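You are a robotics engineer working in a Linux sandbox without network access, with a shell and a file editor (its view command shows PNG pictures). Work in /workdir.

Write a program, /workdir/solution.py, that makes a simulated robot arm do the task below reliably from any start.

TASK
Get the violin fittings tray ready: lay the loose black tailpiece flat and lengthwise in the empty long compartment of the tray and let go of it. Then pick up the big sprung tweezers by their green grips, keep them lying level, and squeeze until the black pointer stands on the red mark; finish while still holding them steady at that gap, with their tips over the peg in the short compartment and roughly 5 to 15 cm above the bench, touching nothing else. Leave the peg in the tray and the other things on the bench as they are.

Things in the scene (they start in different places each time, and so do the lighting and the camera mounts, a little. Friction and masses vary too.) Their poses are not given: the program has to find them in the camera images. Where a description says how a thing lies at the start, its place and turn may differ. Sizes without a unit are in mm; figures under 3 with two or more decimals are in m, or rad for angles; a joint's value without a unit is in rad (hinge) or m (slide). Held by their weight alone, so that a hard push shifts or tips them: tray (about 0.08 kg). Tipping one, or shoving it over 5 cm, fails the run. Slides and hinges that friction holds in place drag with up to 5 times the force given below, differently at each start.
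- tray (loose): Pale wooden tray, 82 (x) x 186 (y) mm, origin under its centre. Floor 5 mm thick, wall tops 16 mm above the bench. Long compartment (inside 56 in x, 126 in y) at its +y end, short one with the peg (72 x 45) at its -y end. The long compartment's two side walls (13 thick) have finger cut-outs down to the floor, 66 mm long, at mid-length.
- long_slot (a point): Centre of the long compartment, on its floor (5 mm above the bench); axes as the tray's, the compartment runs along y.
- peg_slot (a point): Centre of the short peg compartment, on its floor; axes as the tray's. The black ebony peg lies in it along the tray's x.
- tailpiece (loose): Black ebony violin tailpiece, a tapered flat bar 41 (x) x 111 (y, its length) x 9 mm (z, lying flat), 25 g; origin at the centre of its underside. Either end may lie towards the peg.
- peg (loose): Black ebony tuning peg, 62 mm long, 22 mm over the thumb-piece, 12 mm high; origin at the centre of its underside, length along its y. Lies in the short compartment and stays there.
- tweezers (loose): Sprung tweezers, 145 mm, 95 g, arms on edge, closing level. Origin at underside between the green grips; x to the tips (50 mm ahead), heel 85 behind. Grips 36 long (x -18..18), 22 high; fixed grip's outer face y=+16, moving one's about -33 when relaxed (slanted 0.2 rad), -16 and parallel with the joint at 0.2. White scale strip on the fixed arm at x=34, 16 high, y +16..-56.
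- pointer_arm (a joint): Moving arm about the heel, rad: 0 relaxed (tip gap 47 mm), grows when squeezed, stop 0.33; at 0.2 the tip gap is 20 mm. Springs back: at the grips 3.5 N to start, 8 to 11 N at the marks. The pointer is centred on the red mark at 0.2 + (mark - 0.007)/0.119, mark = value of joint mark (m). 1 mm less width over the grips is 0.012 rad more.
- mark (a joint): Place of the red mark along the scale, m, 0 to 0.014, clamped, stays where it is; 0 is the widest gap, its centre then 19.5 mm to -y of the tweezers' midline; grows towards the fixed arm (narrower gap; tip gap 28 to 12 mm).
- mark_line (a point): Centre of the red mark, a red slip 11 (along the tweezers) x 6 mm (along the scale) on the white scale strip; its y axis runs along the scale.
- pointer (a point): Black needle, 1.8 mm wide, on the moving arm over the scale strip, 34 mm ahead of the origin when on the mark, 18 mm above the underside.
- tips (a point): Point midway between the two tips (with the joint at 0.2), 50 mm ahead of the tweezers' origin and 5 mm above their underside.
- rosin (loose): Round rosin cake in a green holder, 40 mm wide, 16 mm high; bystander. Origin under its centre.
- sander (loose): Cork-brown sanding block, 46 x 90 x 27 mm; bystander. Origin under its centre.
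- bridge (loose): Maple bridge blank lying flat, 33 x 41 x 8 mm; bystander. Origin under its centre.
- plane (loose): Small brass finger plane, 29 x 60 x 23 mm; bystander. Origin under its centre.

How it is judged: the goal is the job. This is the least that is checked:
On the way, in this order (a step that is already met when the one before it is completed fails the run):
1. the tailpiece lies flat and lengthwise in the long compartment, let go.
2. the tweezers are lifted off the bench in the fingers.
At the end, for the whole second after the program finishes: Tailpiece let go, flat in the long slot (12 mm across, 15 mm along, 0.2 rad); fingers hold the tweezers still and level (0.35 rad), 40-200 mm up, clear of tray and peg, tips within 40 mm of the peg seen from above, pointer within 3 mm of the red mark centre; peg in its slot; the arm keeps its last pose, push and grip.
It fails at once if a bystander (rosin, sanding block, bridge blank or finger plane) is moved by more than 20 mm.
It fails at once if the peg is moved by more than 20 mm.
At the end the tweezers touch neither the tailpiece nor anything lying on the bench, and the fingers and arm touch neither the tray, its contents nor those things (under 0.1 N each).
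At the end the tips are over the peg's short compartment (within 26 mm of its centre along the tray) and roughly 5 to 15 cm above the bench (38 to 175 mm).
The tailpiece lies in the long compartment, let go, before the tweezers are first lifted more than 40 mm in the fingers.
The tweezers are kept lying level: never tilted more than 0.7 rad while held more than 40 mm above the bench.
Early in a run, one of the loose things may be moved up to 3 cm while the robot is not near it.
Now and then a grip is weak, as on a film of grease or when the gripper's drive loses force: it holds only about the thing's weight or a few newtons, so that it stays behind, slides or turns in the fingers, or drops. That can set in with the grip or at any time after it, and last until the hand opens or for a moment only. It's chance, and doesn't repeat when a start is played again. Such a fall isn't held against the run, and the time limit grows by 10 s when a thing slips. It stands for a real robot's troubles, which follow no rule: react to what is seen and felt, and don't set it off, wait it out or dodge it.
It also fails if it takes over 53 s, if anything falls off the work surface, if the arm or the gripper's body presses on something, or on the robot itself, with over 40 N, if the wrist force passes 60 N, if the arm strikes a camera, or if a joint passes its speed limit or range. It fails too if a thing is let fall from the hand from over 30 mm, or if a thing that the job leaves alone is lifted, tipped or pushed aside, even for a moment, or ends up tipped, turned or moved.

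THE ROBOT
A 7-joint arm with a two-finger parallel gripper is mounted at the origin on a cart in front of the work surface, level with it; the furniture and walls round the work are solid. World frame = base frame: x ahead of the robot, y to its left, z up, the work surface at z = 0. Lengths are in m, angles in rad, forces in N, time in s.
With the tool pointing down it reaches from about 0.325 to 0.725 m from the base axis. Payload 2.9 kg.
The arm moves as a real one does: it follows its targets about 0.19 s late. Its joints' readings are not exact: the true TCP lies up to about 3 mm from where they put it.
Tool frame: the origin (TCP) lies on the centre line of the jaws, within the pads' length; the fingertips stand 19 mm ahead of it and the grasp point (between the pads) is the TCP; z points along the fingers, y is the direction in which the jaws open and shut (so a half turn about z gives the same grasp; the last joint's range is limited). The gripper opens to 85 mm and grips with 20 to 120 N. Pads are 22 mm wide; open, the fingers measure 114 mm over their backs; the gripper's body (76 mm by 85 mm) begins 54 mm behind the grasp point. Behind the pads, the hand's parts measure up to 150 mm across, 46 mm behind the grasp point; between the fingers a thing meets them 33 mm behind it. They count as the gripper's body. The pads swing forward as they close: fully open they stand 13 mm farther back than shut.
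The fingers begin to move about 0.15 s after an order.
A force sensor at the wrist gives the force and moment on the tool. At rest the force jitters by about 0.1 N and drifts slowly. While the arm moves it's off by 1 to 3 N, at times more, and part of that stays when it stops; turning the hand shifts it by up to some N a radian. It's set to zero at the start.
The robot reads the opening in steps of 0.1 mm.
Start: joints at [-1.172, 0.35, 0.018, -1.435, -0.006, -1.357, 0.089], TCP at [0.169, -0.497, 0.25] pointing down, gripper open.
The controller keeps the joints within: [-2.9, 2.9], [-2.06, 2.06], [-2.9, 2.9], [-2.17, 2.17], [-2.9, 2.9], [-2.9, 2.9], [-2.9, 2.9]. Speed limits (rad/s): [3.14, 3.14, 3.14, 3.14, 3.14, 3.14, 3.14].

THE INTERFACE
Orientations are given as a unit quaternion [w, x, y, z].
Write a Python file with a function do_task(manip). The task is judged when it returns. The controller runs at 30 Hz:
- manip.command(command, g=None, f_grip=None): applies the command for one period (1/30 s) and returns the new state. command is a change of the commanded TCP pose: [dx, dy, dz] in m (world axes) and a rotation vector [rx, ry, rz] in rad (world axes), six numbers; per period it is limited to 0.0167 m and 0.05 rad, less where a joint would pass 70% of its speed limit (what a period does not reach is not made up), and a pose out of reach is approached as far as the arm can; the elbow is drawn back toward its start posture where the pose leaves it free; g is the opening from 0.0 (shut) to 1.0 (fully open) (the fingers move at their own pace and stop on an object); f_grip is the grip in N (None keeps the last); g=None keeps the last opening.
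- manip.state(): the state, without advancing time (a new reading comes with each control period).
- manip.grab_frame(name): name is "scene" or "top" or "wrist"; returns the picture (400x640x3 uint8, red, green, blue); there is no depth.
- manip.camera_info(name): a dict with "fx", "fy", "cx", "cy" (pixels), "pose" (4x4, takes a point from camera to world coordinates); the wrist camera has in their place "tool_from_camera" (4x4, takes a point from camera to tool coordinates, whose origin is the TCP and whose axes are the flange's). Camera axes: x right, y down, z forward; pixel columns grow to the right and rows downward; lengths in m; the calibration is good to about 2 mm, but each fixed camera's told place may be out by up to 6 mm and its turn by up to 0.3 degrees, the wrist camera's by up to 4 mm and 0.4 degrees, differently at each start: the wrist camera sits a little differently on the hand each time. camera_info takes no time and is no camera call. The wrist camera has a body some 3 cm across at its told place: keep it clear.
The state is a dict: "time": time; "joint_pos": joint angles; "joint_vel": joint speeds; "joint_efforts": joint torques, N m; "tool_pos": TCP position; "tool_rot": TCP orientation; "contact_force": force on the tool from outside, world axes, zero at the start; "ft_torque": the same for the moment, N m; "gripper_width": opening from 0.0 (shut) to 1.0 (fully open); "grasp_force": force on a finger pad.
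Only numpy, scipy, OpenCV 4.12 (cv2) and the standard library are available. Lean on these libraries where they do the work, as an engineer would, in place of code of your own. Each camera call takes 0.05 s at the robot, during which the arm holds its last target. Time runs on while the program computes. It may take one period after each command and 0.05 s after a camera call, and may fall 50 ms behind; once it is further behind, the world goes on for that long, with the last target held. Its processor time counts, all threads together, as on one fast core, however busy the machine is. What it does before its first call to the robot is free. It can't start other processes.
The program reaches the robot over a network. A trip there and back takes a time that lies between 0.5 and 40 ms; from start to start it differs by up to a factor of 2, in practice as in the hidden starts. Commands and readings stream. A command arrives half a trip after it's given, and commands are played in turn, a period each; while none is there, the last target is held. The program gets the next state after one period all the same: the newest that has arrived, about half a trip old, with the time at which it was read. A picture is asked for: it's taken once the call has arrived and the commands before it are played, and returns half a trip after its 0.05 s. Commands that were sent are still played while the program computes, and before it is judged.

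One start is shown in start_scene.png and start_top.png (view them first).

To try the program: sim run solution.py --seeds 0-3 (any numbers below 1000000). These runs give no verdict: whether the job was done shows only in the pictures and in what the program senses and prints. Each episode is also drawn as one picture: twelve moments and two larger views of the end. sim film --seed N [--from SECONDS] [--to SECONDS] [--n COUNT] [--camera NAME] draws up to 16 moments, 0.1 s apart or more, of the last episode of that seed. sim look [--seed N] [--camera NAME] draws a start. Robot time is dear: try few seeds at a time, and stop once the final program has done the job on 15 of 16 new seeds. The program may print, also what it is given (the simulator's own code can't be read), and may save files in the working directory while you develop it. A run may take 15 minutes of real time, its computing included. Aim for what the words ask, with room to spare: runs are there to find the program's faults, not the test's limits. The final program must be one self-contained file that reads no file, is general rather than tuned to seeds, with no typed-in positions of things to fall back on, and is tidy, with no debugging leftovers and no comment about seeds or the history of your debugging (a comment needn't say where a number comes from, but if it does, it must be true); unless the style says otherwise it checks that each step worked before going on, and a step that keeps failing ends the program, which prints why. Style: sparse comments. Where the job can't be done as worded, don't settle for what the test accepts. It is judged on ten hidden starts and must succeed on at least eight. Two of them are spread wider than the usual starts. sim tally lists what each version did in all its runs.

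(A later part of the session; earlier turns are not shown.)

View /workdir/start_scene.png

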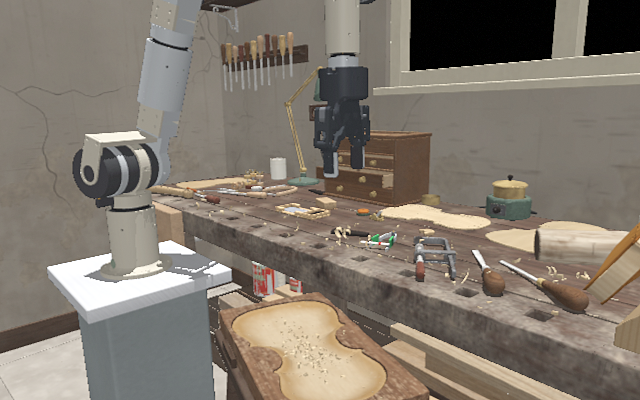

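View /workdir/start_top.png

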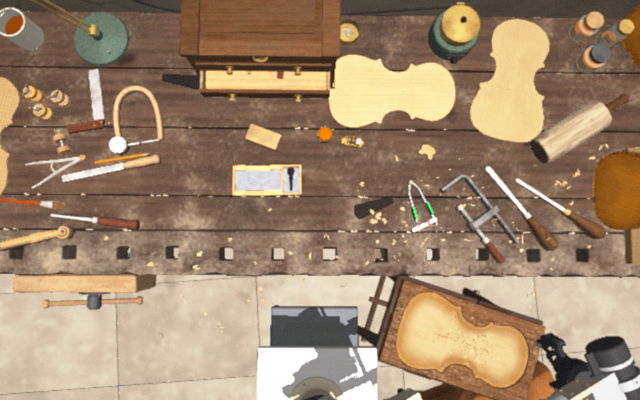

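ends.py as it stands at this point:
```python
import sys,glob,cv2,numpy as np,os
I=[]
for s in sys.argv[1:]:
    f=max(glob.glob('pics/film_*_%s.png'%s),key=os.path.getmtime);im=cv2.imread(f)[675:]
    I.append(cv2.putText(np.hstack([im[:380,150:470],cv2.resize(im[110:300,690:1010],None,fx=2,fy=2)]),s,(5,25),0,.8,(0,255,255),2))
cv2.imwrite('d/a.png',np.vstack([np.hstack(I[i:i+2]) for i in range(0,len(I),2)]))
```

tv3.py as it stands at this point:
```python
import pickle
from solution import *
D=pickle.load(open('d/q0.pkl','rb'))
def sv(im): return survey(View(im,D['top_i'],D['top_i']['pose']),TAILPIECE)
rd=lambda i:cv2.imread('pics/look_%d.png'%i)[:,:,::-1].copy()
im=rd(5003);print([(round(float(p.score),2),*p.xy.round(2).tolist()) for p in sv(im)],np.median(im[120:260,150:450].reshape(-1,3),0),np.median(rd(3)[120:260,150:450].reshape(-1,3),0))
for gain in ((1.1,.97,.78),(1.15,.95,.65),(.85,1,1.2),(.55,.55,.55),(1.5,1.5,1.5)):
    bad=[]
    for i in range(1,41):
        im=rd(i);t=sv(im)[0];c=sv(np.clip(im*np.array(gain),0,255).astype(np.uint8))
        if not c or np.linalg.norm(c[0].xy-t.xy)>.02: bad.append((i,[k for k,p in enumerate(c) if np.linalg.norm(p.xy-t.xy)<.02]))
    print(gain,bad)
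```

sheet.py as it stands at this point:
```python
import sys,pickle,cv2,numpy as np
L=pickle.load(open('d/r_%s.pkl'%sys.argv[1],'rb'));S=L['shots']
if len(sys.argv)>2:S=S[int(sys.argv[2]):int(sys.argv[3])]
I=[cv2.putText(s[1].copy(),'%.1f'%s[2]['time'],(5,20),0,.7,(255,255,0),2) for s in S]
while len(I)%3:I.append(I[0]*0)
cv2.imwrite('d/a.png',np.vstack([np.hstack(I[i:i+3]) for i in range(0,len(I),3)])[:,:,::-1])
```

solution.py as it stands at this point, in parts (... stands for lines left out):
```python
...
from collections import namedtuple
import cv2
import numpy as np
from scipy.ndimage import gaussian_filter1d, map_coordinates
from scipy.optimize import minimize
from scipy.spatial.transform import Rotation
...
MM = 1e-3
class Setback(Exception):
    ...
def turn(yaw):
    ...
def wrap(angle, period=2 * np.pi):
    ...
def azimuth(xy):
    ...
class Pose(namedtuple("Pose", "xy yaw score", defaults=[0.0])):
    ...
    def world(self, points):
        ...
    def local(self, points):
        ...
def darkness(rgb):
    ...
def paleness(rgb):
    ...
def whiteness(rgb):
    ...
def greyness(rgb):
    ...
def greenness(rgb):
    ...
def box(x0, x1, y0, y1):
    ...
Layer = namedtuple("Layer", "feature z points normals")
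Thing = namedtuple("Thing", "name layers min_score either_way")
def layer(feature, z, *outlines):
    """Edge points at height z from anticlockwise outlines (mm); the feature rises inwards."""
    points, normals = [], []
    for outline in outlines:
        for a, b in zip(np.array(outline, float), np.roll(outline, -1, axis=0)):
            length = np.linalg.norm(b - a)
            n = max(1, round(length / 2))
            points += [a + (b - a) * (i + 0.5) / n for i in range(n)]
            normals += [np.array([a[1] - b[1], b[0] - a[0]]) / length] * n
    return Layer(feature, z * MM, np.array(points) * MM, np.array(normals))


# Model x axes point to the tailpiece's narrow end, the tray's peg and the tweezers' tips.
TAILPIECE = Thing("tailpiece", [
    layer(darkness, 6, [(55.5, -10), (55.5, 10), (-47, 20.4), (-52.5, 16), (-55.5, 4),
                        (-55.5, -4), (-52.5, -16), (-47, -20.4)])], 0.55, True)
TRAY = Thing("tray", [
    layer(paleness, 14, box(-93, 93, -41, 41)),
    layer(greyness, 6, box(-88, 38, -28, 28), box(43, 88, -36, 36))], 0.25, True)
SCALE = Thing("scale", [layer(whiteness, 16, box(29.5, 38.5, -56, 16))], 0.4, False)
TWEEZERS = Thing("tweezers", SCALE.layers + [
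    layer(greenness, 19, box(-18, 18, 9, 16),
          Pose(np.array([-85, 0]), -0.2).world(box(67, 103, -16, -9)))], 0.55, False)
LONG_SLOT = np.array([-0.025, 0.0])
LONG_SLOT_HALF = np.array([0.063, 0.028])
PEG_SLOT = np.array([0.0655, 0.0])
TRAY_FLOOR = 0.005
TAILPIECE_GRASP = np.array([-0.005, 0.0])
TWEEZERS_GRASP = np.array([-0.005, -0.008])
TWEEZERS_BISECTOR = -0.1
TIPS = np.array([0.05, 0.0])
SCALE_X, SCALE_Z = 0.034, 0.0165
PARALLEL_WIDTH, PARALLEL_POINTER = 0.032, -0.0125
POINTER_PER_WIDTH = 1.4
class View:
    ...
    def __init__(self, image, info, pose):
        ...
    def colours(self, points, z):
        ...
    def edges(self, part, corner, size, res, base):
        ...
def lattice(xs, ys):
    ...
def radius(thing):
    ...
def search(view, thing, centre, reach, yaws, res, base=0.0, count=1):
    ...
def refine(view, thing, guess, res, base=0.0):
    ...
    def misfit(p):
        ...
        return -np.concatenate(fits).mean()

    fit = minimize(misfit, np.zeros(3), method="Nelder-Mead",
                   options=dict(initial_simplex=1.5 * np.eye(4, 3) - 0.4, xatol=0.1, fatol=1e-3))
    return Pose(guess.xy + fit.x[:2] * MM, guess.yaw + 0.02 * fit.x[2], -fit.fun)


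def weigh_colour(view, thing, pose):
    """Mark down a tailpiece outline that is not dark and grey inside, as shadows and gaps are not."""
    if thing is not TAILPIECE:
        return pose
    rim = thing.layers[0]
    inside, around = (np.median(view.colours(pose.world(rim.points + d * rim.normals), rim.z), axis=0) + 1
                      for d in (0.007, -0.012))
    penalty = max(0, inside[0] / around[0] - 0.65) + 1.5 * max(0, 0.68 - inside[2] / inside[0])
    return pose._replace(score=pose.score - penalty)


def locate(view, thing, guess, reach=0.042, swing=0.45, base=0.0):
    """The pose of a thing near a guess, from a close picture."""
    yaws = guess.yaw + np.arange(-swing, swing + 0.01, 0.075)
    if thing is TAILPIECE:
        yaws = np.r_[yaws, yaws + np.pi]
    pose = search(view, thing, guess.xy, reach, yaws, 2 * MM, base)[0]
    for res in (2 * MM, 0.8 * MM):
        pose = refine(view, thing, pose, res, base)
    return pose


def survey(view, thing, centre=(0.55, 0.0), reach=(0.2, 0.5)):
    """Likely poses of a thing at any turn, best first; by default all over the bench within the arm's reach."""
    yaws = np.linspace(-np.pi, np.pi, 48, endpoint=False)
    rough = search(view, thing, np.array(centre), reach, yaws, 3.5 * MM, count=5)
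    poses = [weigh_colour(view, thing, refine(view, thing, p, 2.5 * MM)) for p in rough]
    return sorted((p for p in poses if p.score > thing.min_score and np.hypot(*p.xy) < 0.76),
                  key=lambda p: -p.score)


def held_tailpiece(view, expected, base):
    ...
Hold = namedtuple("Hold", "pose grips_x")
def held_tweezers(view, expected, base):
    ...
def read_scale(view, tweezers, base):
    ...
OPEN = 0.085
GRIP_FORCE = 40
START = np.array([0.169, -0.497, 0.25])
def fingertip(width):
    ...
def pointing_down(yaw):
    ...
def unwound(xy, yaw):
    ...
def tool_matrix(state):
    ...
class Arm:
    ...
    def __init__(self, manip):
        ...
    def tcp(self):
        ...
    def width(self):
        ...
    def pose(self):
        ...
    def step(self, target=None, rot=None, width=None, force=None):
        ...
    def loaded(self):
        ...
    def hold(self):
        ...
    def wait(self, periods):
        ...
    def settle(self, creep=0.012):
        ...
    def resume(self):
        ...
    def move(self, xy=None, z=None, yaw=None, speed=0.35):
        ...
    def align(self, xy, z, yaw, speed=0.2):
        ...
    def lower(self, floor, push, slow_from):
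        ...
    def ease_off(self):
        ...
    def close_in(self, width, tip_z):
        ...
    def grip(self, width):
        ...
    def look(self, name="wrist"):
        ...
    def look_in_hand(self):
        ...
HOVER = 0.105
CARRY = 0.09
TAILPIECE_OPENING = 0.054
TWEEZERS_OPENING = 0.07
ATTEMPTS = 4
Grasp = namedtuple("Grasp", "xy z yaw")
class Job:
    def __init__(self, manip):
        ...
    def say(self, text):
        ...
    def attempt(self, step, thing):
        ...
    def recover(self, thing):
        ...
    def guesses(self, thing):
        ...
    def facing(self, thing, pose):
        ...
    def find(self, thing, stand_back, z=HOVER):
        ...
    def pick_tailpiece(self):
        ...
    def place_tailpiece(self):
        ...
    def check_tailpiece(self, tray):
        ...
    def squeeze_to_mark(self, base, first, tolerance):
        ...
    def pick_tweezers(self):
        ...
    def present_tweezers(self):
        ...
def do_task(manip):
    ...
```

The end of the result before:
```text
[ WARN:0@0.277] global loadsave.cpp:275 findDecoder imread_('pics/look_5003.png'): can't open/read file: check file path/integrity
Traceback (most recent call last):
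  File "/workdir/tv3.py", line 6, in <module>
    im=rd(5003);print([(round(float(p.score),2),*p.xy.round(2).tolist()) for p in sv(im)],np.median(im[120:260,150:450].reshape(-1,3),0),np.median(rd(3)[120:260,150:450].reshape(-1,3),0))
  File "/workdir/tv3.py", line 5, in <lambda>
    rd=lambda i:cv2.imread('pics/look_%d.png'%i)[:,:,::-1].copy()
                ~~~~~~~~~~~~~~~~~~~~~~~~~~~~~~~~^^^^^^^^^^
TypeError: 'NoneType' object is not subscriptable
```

```bash
cd /workdir; sim look --seed 5003 --camera top; ls -t pics | head -3
```

```text
picture: /workdir/pics/look_42.png
look_42.png
look_41.png
film_32_5007.png
```

```bash
cd /workdir; sed -i 's/rd(5003)/rd(42)/' tv3.py; python3 tv3.py
```

```text
[(0.73, 0.58, 0.04), (0.56, 0.43, -0.44)] [137.  99.  72.] [129. 101.  86.]
(1.1, 0.97, 0.78) [(17, []), (24, []), (34, []), (35, []), (39, [])]
(1.15, 0.95, 0.65) [(1, []), (2, []), (4, []), (5, []), (6, []), (8, []), (9, []), (10, []), (13, []), (15, []), (16, []), (17, []), (18, []), (19, []), (20, []), (21, []), (22, []), (23, []), (24, []), (25, []), (26, []), (27, []), (29, []), (30, []), (31, []), (32, []), (34, []), (35, []), (36, []), (37, []), (38, []), (39, []), (40, [])]
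(0.85, 1, 1.2) []
(0.55, 0.55, 0.55) []
(1.5, 1.5, 1.5) []
```

```bash
cd /workdir; python3 - <<'E'
s=open('solution.py').read()
a=s.index("def weigh_colour(");b=s.index("def locate(")
s=s[:a]+'''def weigh_colour(view, pose, bench):
    """Mark down a tailpiece outline whose inside is not both darker and greyer than the bench."""
    rim = TAILPIECE.layers[0]
    inside, around = (np.median(view.colours(pose.world(rim.points + d * rim.normals), rim.z), axis=0) + 1
                      for d in (0.007, -0.012))
    penalty = max(0, inside[0] / around[0] - 0.65) + max(0, 1.05 - inside[2] / inside[0] * bench[0] / bench[2])
    return pose._replace(score=pose.score - penalty)


'''+s[b:]
a='''    poses = [weigh_colour(view, thing, refine(view, thing, p, 2.5 * MM)) for p in rough]
'''
assert a in s
s=s.replace(a,'''    poses = [refine(view, thing, p, 2.5 * MM) for p in rough]
    if thing is TAILPIECE:
        spread = np.linspace(-0.7, 0.7, 30)
        bench = np.median(view.colours(centre + lattice(spread, spread) * reach, 0.0), axis=(0, 1)) + 1
        poses = [weigh_colour(view, p, bench) for p in poses]
''')
open('solution.py','w').write(s)
E
python3 tv3.py; python3 - <<'E'
import pickle,glob
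from solution import *
D=pickle.load(open('d/q0.pkl','rb'))
G=((1,1,1),(1.15,.95,.65),(.85,1,1.2),(.5,.5,.5),(1.3,1.3,1.3))
tint=lambda im,g:np.clip(im*np.array(g),0,255).astype(np.uint8)
print([round(float(survey(View(cv2.imread('pics/look_%d.png'%i)[:,:,::-1].copy(),D['top_i'],D['top_i']['pose']),TAILPIECE)[0].score),2) for i in (17,20,24,35,39,42)])
for t in 'c557 f3a1 3d34 3d43 2ab0 8702'.split():
    S=pickle.load(open('d/r_%s.pkl'%t,'rb'))['shots'];ref=None
    for g in G:
        v=View(tint(S[0][1],g),S[0][3],S[0][3]['pose']);P=[survey(v,T)[0] for T in (TAILPIECE,TRAY,TWEEZERS)];o=[]
        for k,T,p in zip((1,2,5),(TAILPIECE,TRAY,TWEEZERS),P):
            n,im,s,i=S[k];o.append(locate(View(tint(im,g),i,tool_matrix(s)@i['tool_from_camera']),T,p))
        ref=ref or o
        n,im,s,i=S[-1];v=View(tint(im,g),i,np.diag([1,-1,-1,1])@i['tool_from_camera']);h=held_tweezers(v,Pose(np.array([.005,0]),0),-.022);m,p=read_scale(v,h.pose,-.022)
        print(t,g,[round(float(a.score),2) for a in o],round(max(np.linalg.norm(a.xy-b.xy) for a,b in zip(o,ref))*1e3,1),None if None in (m,p) else round((p-m)*1e3,1))
n,im,s,i=S[1];print(survey(View(im,i,tool_matrix(s)@i['tool_from_camera']),TAILPIECE,s['tool_pos'][:2],.15)[:1])
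E
```

```text
[(0.86, 0.58, 0.04), (0.6, 0.43, -0.44)] [137.  99.  72.] [129. 101.  86.]
(1.1, 0.97, 0.78) []
(1.15, 0.95, 0.65) []
(0.85, 1, 1.2) []
(0.55, 0.55, 0.55) []
(1.5, 1.5, 1.5) []
[0.77, 0.78, 0.71, 0.72, 0.74, 0.86]
c557 (1, 1, 1) [0.83, 0.53, 0.83] 0.0 0.2
c557 (1.15, 0.95, 0.65) [0.83, 0.49, 0.84] 0.2 0.0
c557 (0.85, 1, 1.2) [0.83, 0.52, 0.79] 0.1 0.2
c557 (0.5, 0.5, 0.5) [0.82, 0.53, 0.83] 0.1 0.0
c557 (1.3, 1.3, 1.3) [0.83, 0.44, 0.79] 0.3 0.1
f3a1 (1, 1, 1) [0.78, 0.33, 0.83] 0.0 -0.1
f3a1 (1.15, 0.95, 0.65) [0.78, 0.3, 0.85] 0.2 -0.3
f3a1 (0.85, 1, 1.2) [0.78, 0.3, 0.77] 0.2 -0.2
f3a1 (0.5, 0.5, 0.5) [0.77, 0.33, 0.83] 0.1 -0.2
f3a1 (1.3, 1.3, 1.3) [0.78, 0.21, 0.74] 38.8 -0.3
3d34 (1, 1, 1) [0.87, 0.49, 0.75] 0.0 0.1
3d34 (1.15, 0.95, 0.65) [0.88, 0.49, 0.77] 0.2 0.1
3d34 (0.85, 1, 1.2) [0.87, 0.48, 0.65] 0.1 0.1
3d34 (0.5, 0.5, 0.5) [0.87, 0.49, 0.75] 0.1 0.1
3d34 (1.3, 1.3, 1.3) [0.88, 0.41, 0.67] 0.2 0.1
3d43 (1, 1, 1) [0.75, 0.52, 0.8] 0.0 0.3
3d43 (1.15, 0.95, 0.65) [0.76, 0.47, 0.81] 0.7 0.2
3d43 (0.85, 1, 1.2) [0.75, 0.53, 0.7] 0.1 0.2
3d43 (0.5, 0.5, 0.5) [0.74, 0.52, 0.79] 0.1 0.3
3d43 (1.3, 1.3, 1.3) [0.76, 0.42, 0.63] 0.6 0.3
2ab0 (1, 1, 1) [0.88, 0.48, 0.81] 0.0 0.1
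2ab0 (1.15, 0.95, 0.65) [0.89, 0.44, 0.75] 0.6 0.1
2ab0 (0.85, 1, 1.2) [0.88, 0.48, 0.73] 0.4 0.1
2ab0 (0.5, 0.5, 0.5) [0.88, 0.47, 0.81] 0.1 0.1
2ab0 (1.3, 1.3, 1.3) [0.89, 0.41, 0.7] 0.6 0.0
8702 (1, 1, 1) [0.86, 0.52, 0.86] 0.0 -0.9
8702 (1.15, 0.95, 0.65) [0.86, 0.49, 0.86] 0.1 -0.9
8702 (0.85, 1, 1.2) [0.86, 0.52, 0.82] 0.1 -0.8
8702 (0.5, 0.5, 0.5) [0.86, 0.51, 0.85] 0.1 -0.8
8702 (1.3, 1.3, 1.3) [0.87, 0.44, 0.84] 0.1 -0.8
[Pose(xy=array([ 0.41395279, -0.16675431]), yaw=np.float64(2.8389830964108), score=np.float64(0.7031179411882161))]
```

```bash
cd /workdir; sed -i 's/box(43, 88, -36, 36))\], 0.25, True)/box(43, 88, -36, 36))], 0.25, False)/' solution.py; grep -n "0.25, False" solution.py; sim run solution.py --seeds 7000-7007 | grep -v drawn; python3 ends.py $(seq 7000 7007)
```

View /workdir/d/a.png

```text
92:    layer(greyness, 6, box(-88, 38, -28, 28), box(43, 88, -36, 36))], 0.25, False)
seed 7000: ran (23.97 s, 1.16 s of it while the program computed)
  peaks (forces smoothed over 0.04 s; joint_speed as a share of its limit): {'wrist_N': 19.25, 'joint_speed': 0.55}
  printed:
      3.5 s  tailpiece found at [ 0.41  -0.121], turned 0.22
      9.0 s  tray found at [0.46 0.33], turned -1.72
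     12.3 s  tailpiece laid in, [1.1 1.7] mm off centre
     15.7 s  tweezers found at [ 0.497 -0.233], turned -1.32
     18.8 s  pointer -0.1 mm from the mark
     22.5 s  pointer -0.1 mm from the mark
     22.7 s  done: tips 1 mm from over the compartment's centre
seed 7001: ran (23.05 s, 1.1 s of it while the program computed)
  peaks (forces smoothed over 0.04 s; joint_speed as a share of its limit): {'wrist_N': 13.52, 'joint_speed': 0.47}
  printed:
      3.7 s  tailpiece found at [ 0.471 -0.1  ], turned -0.87
      8.9 s  tray found at [0.462 0.325], turned -1.52
     12.2 s  tailpiece laid in, [0.2 1. ] mm off centre
     14.8 s  tweezers found at [ 0.497 -0.25 ], turned -0.04
     18.2 s  pointer +0.3 mm from the mark
     21.6 s  pointer +0.1 mm from the mark
     21.7 s  done: tips 2 mm from over the compartment's centre
seed 7002: ran (21.91 s, 1.1 s of it while the program computed)
  peaks (forces smoothed over 0.04 s; joint_speed as a share of its limit): {'wrist_N': 15.47, 'joint_speed': 0.47}
  printed:
      3.2 s  tailpiece found at [ 0.479 -0.309], turned -0.20
      8.9 s  tray found at [0.454 0.172], turned -1.43
     12.4 s  tailpiece laid in, [0.7 0.4] mm off centre
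     15.3 s  tweezers found at [0.561 0.103], turned 1.24
     18.8 s  pointer -0.1 mm from the mark
     20.4 s  pointer -0.1 mm from the mark
     20.6 s  done: tips 1 mm from over the compartment's centre
seed 7003: ran (24.05 s, 1.17 s of it while the program computed)
  peaks (forces smoothed over 0.04 s; joint_speed as a share of its limit): {'wrist_N': 13.99, 'joint_speed': 0.55}
  printed:
      3.8 s  tailpiece found at [ 0.475 -0.091], turned 2.47
      9.0 s  tray found at [0.464 0.213], turned -1.86
     12.3 s  tailpiece laid in, [-0.1  1. ] mm off centre
     14.5 s  tweezers found at [ 0.494 -0.245], turned -2.76
     18.0 s  pointer -0.1 mm from the mark
     22.6 s  pointer +0.1 mm from the mark
     22.7 s  done: tips 5 mm from over the compartment's centre
seed 7004: ran (24.56 s, 1.12 s of it while the program computed)
  peaks (forces smoothed over 0.04 s; joint_speed as a share of its limit): {'wrist_N': 18.04, 'joint_speed': 0.55}
  printed:
      4.0 s  tailpiece found at [0.456 0.052], turned -2.98
      9.3 s  tray found at [0.496 0.338], turned -1.75
     12.6 s  tailpiece laid in, [1.  3.3] mm off centre
     15.8 s  tweezers found at [ 0.497 -0.193], turned -1.45
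     19.2 s  pointer -0.1 mm from the mark
     23.1 s  pointer +0.1 mm from the mark
     23.2 s  done: tips 4 mm from over the compartment's centre
seed 7005: ran (24.76 s, 1.14 s of it while the program computed)
  peaks (forces smoothed over 0.04 s; joint_speed as a share of its limit): {'wrist_N': 15.23, 'joint_speed': 0.55}
  printed:
      4.3 s  tailpiece found at [ 0.516 -0.136], turned 3.03
      9.6 s  tray found at [0.561 0.198], turned -1.49
     12.9 s  tailpiece laid in, [0.  1.1] mm off centre
     15.3 s  tweezers found at [ 0.423 -0.329], turned 2.98
     18.4 s  pointer -0.8 mm from the mark
     23.3 s  pointer -0.7 mm from the mark
     23.4 s  done: tips 0 mm from over the compartment's centre
seed 7006: ran (21.81 s, 1.08 s of it while the program computed)
  peaks (forces smoothed over 0.04 s; joint_speed as a share of its limit): {'wrist_N': 14.25, 'joint_speed': 0.56}
  printed:
      3.4 s  tailpiece found at [ 0.456 -0.185], turned 0.28
      8.7 s  tray found at [0.517 0.262], turned -1.36
     12.0 s  tailpiece laid in, [0.4 0.5] mm off centre
     13.6 s  tweezers found at [0.531 0.003], turned -1.32
     16.7 s  pointer -0.8 mm from the mark
     20.3 s  pointer -0.7 mm from the mark
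     20.5 s  done: tips 4 mm from over the compartment's centre
seed 7007: ran (23.86 s, 1.04 s of it while the program computed)
  peaks (forces smoothed over 0.04 s; joint_speed as a share of its limit): {'wrist_N': 15.31, 'joint_speed': 0.52}
  printed:
      4.0 s  tailpiece found at [ 0.457 -0.235], turned 1.91
      9.8 s  tray found at [0.522 0.363], turned -1.35
     13.1 s  tailpiece laid in, [0.7 1. ] mm off centre
     16.8 s  tweezers found at [ 0.568 -0.011], turned 2.65
     20.2 s  pointer -0.8 mm from the mark
     22.4 s  pointer -1.0 mm from the mark
     22.6 s  done: tips 2 mm from over the compartment's centre
8 run
```

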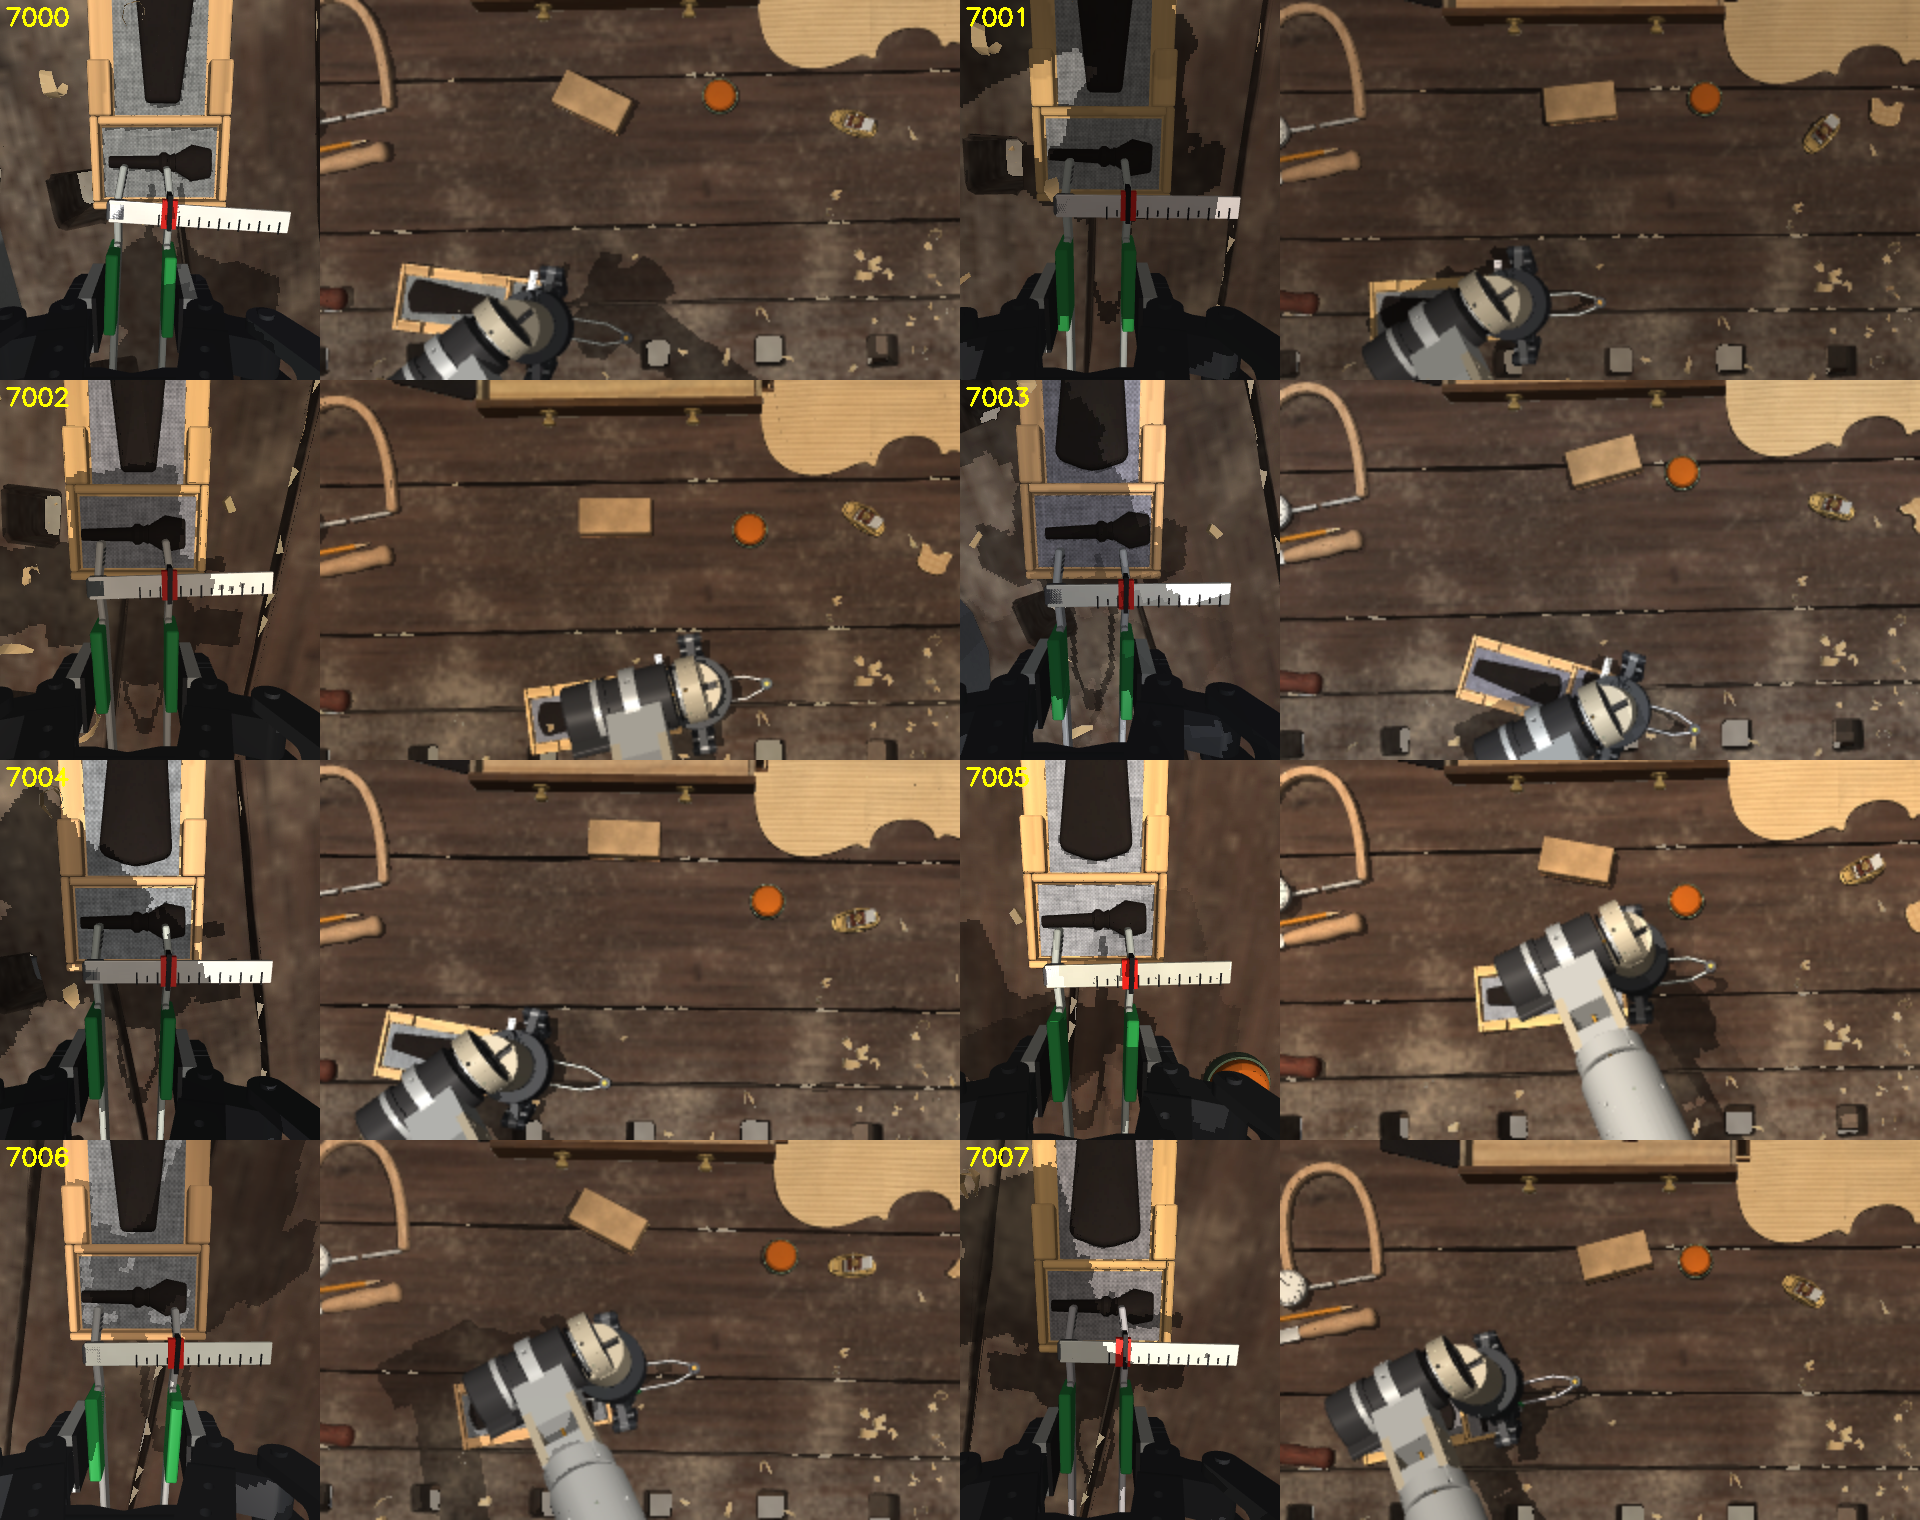

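```bash
cd /workdir; sim run solution.py --seeds 820000-820007 | grep -v drawn; python3 ends.py $(seq 820000 820007)
```

View /workdir/d/a.png

```text
seed 820000: ran (24.08 s, 1.03 s of it while the program computed)
  peaks (forces smoothed over 0.04 s; joint_speed as a share of its limit): {'wrist_N': 14.8, 'joint_speed': 0.53}
  printed:
      4.0 s  tailpiece found at [0.611 0.07 ], turned -2.56
      9.2 s  tray found at [0.465 0.282], turned -1.26
     12.7 s  tailpiece laid in, [1.7 1.1] mm off centre
     15.4 s  tweezers found at [ 0.393 -0.36 ], turned -1.56
     18.9 s  pointer +0.1 mm from the mark
     22.6 s  pointer +0.2 mm from the mark
     22.8 s  done: tips 4 mm from over the compartment's centre
seed 820001: ran (24.13 s, 1.09 s of it while the program computed)
  peaks (forces smoothed over 0.04 s; joint_speed as a share of its limit): {'wrist_N': 14.44, 'joint_speed': 0.55}
  printed:
      4.6 s  tailpiece found at [ 0.447 -0.053], turned 2.88
      9.5 s  tray found at [0.504 0.166], turned -1.53
     12.8 s  tailpiece laid in, [0.5 1.3] mm off centre
     14.8 s  tweezers found at [ 0.487 -0.231], turned -2.91
     17.9 s  pointer -0.8 mm from the mark
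     22.7 s  pointer -0.8 mm from the mark
     22.8 s  done: tips 4 mm from over the compartment's centre
seed 820002: ran (22.54 s, 1.05 s of it while the program computed)
  peaks (forces smoothed over 0.04 s; joint_speed as a share of its limit): {'wrist_N': 12.75, 'joint_speed': 0.42}
  printed:
      3.0 s  tailpiece found at [ 0.444 -0.322], turned 1.30
      9.0 s  tray found at [0.473 0.319], turned -1.54
     12.3 s  tailpiece laid in, [-0.2  1. ] mm off centre
     14.0 s  tweezers found at [0.586 0.096], turned -1.45
     17.2 s  pointer -0.5 mm from the mark
     21.1 s  pointer -0.6 mm from the mark
     21.2 s  done: tips 4 mm from over the compartment's centre
seed 820003: ran (28.72 s, 1.07 s of it while the program computed)
  peaks (forces smoothed over 0.04 s; joint_speed as a share of its limit): {'wrist_N': 11.84, 'joint_speed': 0.54}
  printed:
      3.6 s  tailpiece found at [ 0.598 -0.167], turned 1.44
      7.2 s  tailpiece: poor grip, 0 mm and 0 N
      9.8 s  tailpiece found at [ 0.578 -0.234], turned 1.37
     15.7 s  tray found at [0.507 0.309], turned -1.45
     19.0 s  tailpiece laid in, [1.6 0.6] mm off centre
     21.4 s  tweezers found at [0.595 0.07 ], turned 0.87
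     24.9 s  pointer +0.0 mm from the mark
     27.2 s  pointer +0.2 mm from the mark
     27.4 s  done: tips 7 mm from over the compartment's centre
seed 820004: ran (25.07 s, 1.14 s of it while the program computed)
  peaks (forces smoothed over 0.04 s; joint_speed as a share of its limit): {'wrist_N': 15.17, 'joint_speed': 0.57}
  printed:
      4.0 s  tailpiece found at [ 0.486 -0.281], turned -2.61
     10.0 s  tray found at [0.549 0.307], turned -1.27
     13.3 s  tailpiece laid in, [-0.  -0.2] mm off centre
     16.3 s  tweezers found at [ 0.455 -0.099], turned 0.87
     19.3 s  pointer +0.1 mm from the mark
     23.6 s  pointer +0.1 mm from the mark
     23.8 s  done: tips 0 mm from over the compartment's centre
seed 820005: ran (23.92 s, 1.18 s of it while the program computed)
  peaks (forces smoothed over 0.04 s; joint_speed as a share of its limit): {'wrist_N': 14.58, 'joint_speed': 0.33}
  printed:
      4.0 s  tailpiece found at [0.46  0.055], turned 1.41
      8.9 s  tray found at [0.517 0.299], turned -1.54
     12.2 s  tailpiece laid in, [1.3 0.6] mm off centre
     15.5 s  tweezers found at [ 0.449 -0.318], turned -0.90
     18.9 s  pointer +0.2 mm from the mark
     22.4 s  pointer +0.2 mm from the mark
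     22.6 s  done: tips 7 mm from over the compartment's centre
seed 820006: ran (22.33 s, 1.13 s of it while the program computed)
  peaks (forces smoothed over 0.04 s; joint_speed as a share of its limit): {'wrist_N': 9.25, 'joint_speed': 0.49}
  printed:
      3.6 s  tailpiece found at [ 0.634 -0.217], turned 1.64
      9.5 s  tray found at [0.519 0.244], turned -1.52
     12.8 s  tailpiece laid in, [ 1.  -0.4] mm off centre
     14.7 s  tweezers found at [ 0.584 -0.021], turned -0.68
     17.7 s  pointer -0.3 mm from the mark
     20.9 s  pointer -0.5 mm from the mark
     21.0 s  done: tips 2 mm from over the compartment's centre
seed 820007: stopped at 53.00 s: out of time (53.0 s, 1.03 s of it while the program computed)
  peaks (forces smoothed over 0.04 s; joint_speed as a share of its limit): {'wrist_N': 13.36, 'joint_speed': 0.55}
  printed:
      3.4 s  tailpiece found at [ 0.571 -0.244], turned -0.52
      9.3 s  tray found at [0.507 0.284], turned -1.67
     12.6 s  tailpiece laid in, [ 1.1 -0.1] mm off centre
     14.4 s  tweezers found at [0.493 0.056], turned -0.42
     17.5 s  pointer -0.4 mm from the mark
     20.3 s  tweezers: they shifted 4.0 mm in the fingers
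     26.8 s  tweezers found at [0.496 0.055], turned -0.42
     29.9 s  pointer -0.6 mm from the mark
     34.6 s  tweezers: the tips do not come over the peg
     41.1 s  tweezers found at [0.497 0.055], turned -0.41
     44.5 s  pointer +0.4 mm from the mark
     49.1 s  tweezers: the tips do not come over the peg
8 run
```

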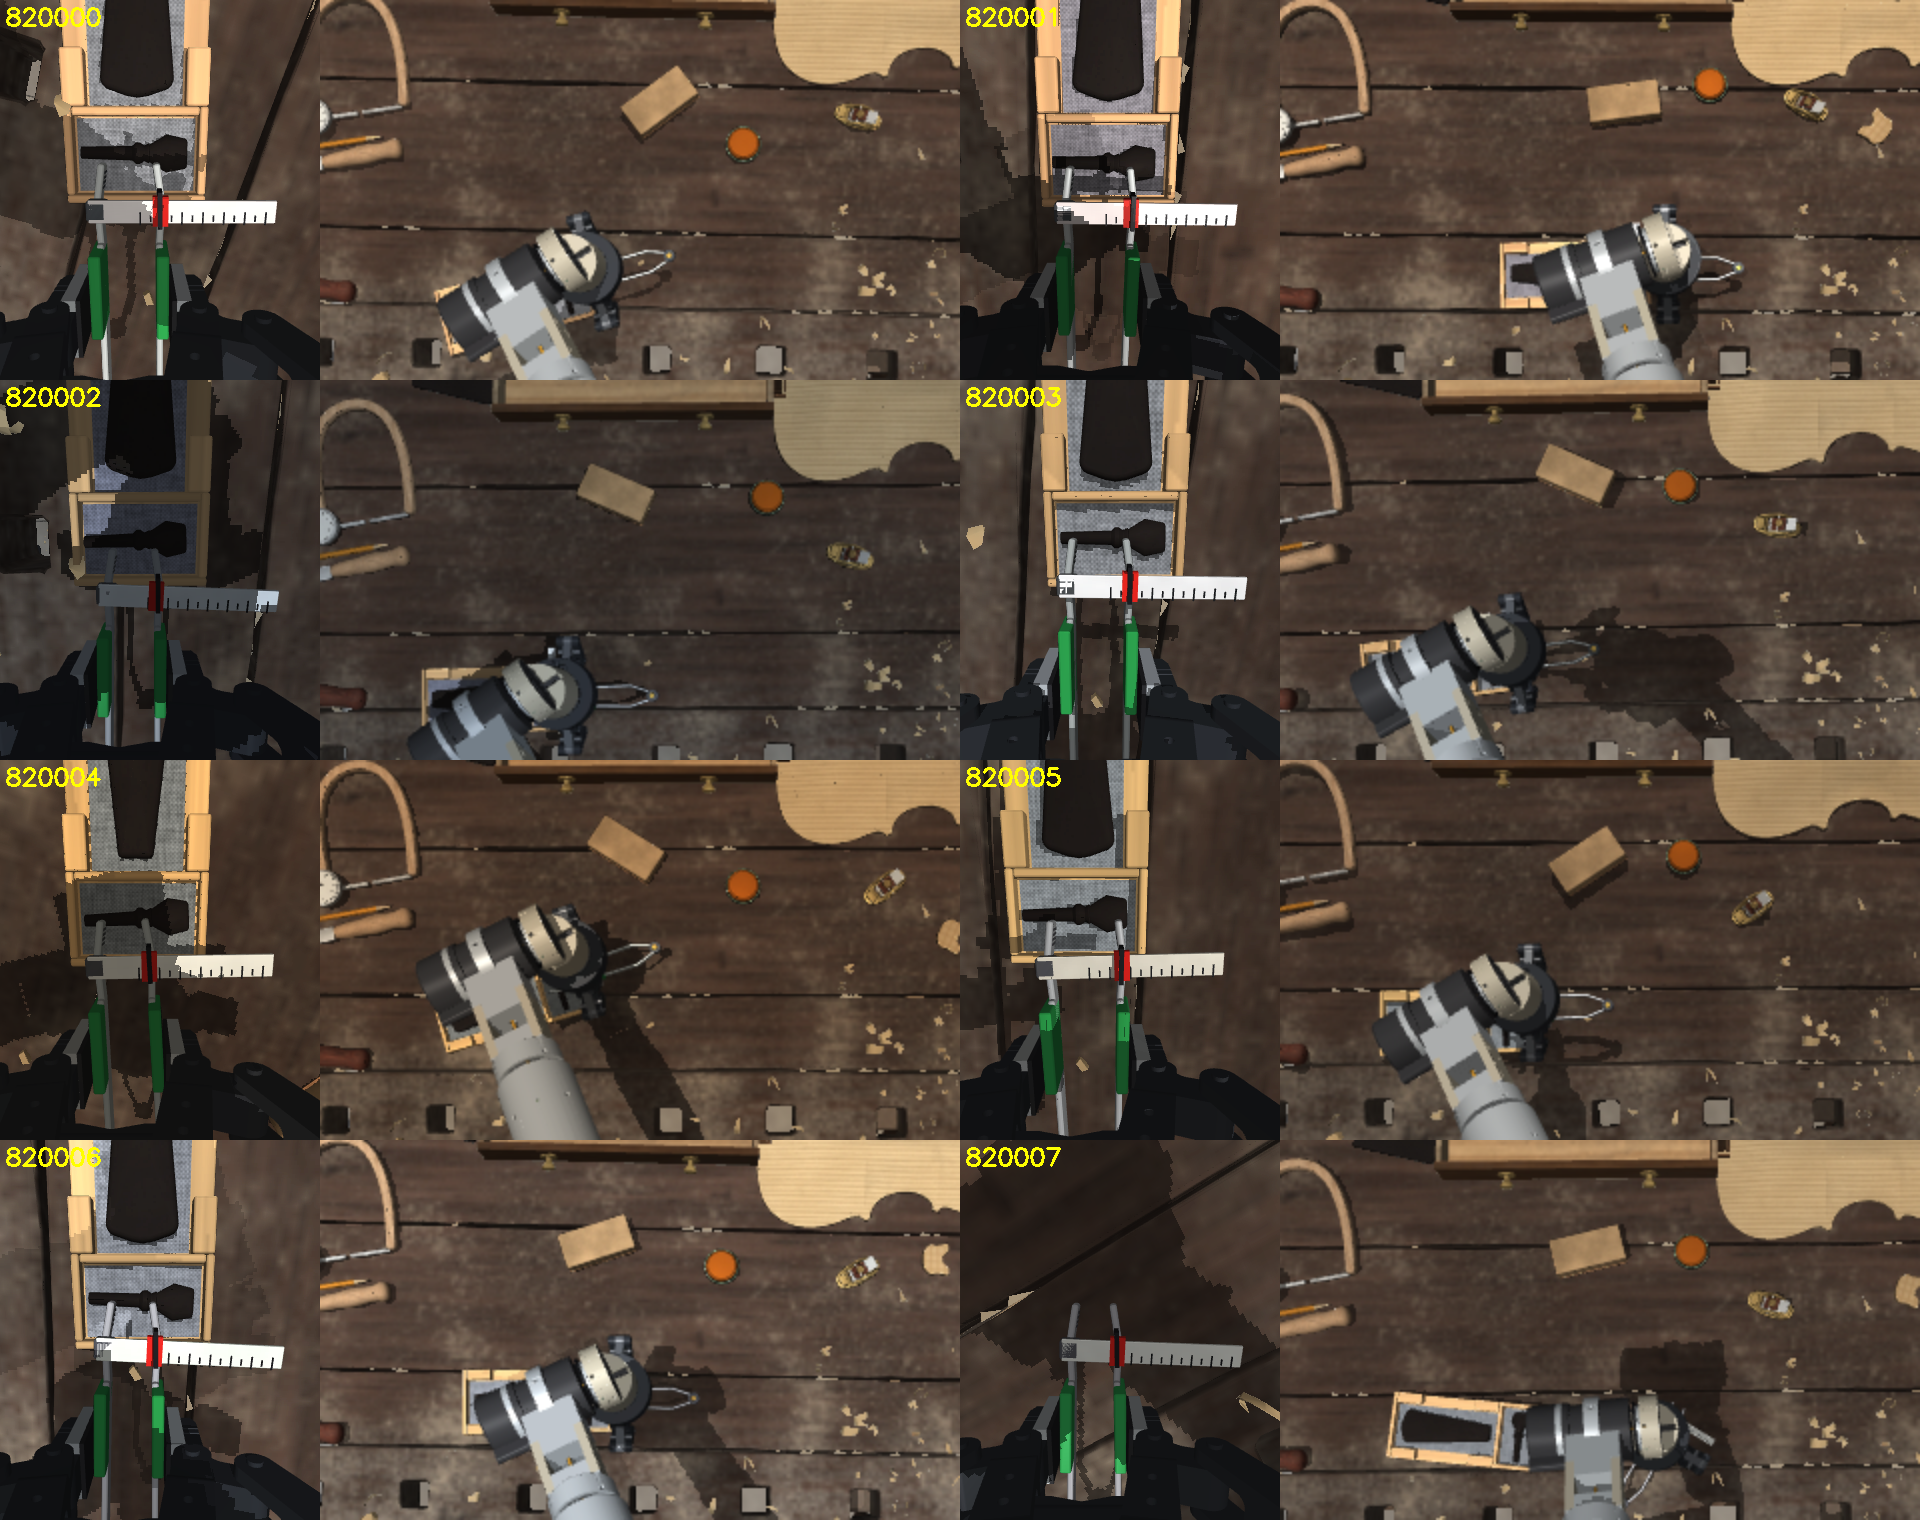

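```bash
cd /workdir; a=$(sim film --seed 820007 --from 17 --to 35 --n 16 --camera wrist | grep -o '/workdir.*png'); cp $a d/f1.png; b=$(sim film --seed 820003 --from 2 --to 10 --n 12 --camera wrist | grep -o '/workdir.*png'); cp $b d/f2.png; sim tally | tail -30; grep -n -i "seed\|debug\|open(" solution.py; wc -l solution.py
```

View /workdir/d/f1.png

View /workdir/d/f2.png

```text
version 1, probe.py: 1 runs, on seeds 0; peak wrist force 0 N, highest fall 0 mm, largest shift of a thing to be left alone 0 mm
version 2, probe2.py: 1 runs, on seeds 0; peak wrist force 23 N, highest fall 8 mm, largest shift of a thing to be left alone 0 mm
version 3, dev.py: 1 runs, on seeds 27; peak wrist force 16 N, highest fall 0 mm, largest shift of a thing to be left alone 0 mm
version 4, dev.py: 4 runs, on seeds 1-4; peak wrist force 29 N, highest fall 0 mm, largest shift of a thing to be left alone 1 mm
version 5, dev.py: 6 runs, on seeds 1,20,22,24,39-40; peak wrist force 24 N, highest fall 0 mm, largest shift of a thing to be left alone 2 mm
version 6, dev.py: 1 runs, on seeds 5; peak wrist force 20 N, highest fall 54 mm, largest shift of a thing to be left alone 2 mm
version 7, dev.py: 1 runs, on seeds 7; peak wrist force 19 N, highest fall 72 mm, largest shift of a thing to be left alone 4 mm
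version 8, solution.py: 8 runs, on seeds 100-107; peak wrist force 19 N, highest fall 0 mm, largest shift of a thing to be left alone 0 mm
version 9, dev.py: 1 runs, on seeds 18; peak wrist force 22 N, highest fall 0 mm, largest shift of a thing to be left alone 0 mm
version 10, solution.py: 8 runs, on seeds 5000-5007; peak wrist force 19 N, highest fall 0 mm, largest shift of a thing to be left alone 0 mm
version 11, solution.py as it stands: 16 runs, on seeds 7000-7007,820000-820007; peak wrist force 19 N, highest fall 2 mm, largest shift of a thing to be left alone 1 mm
674 solution.py
```

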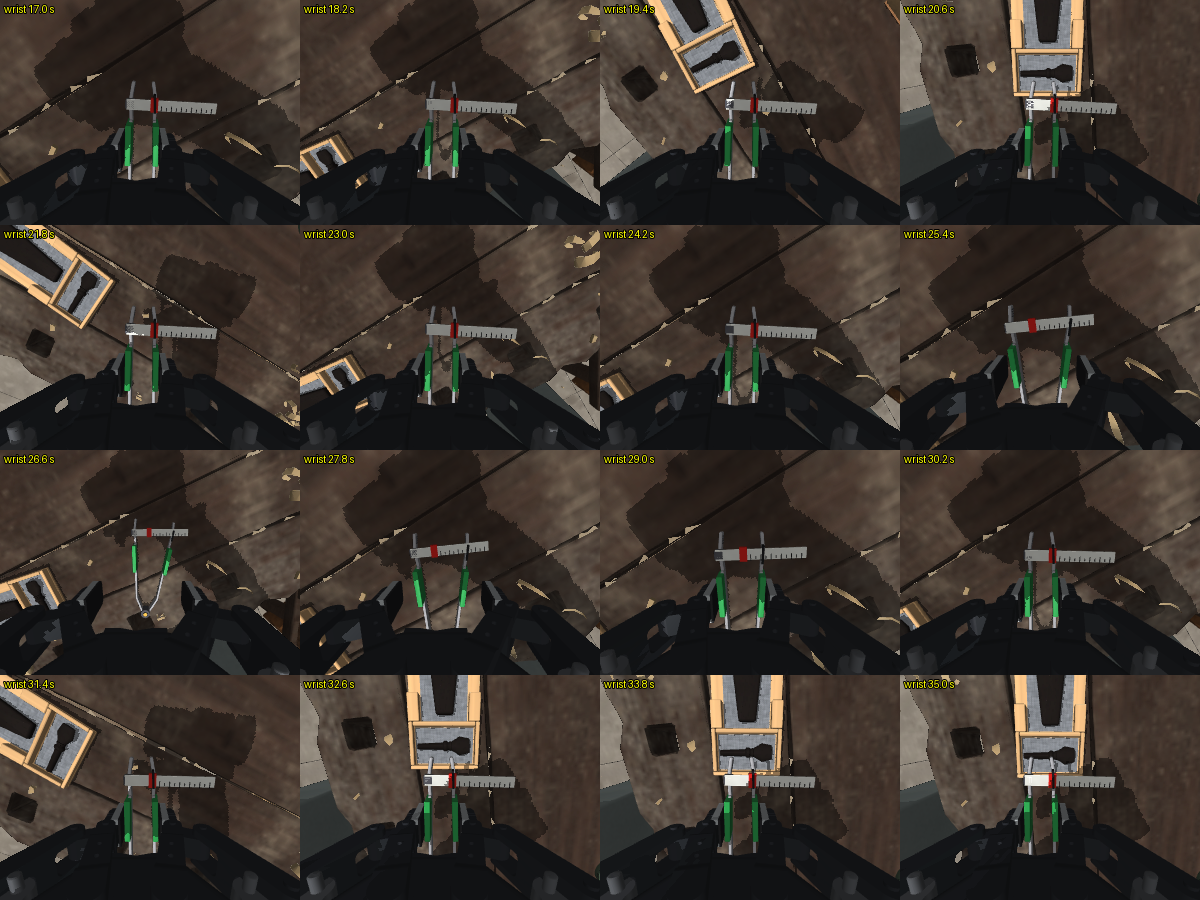

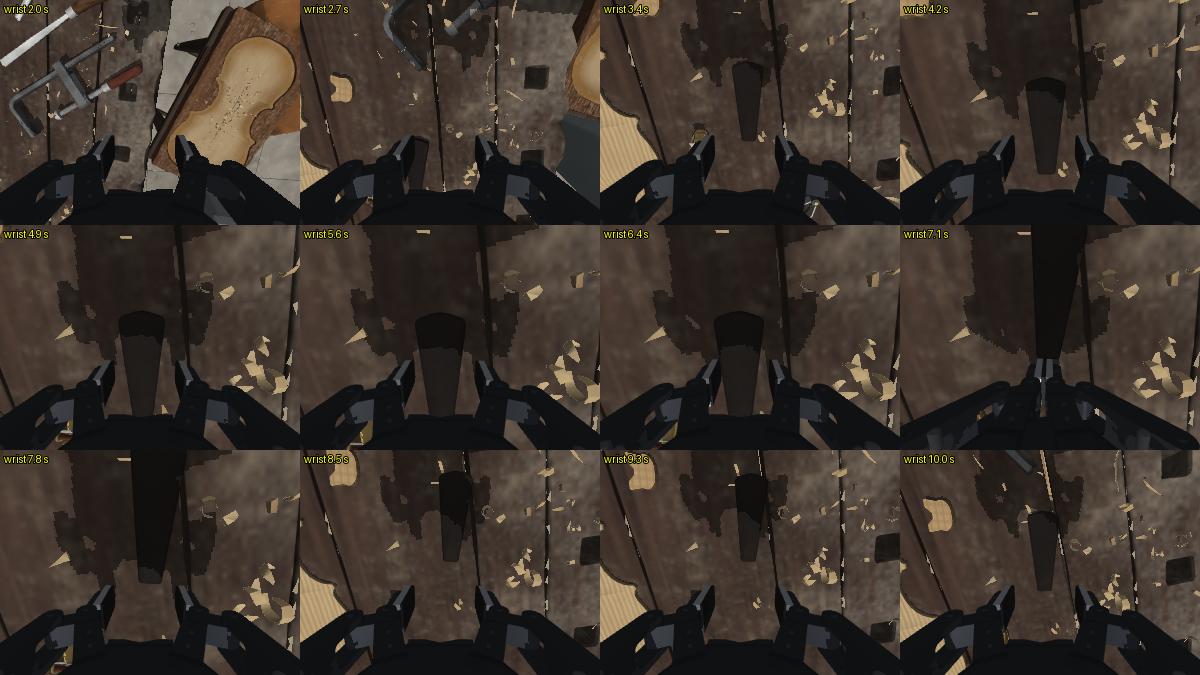

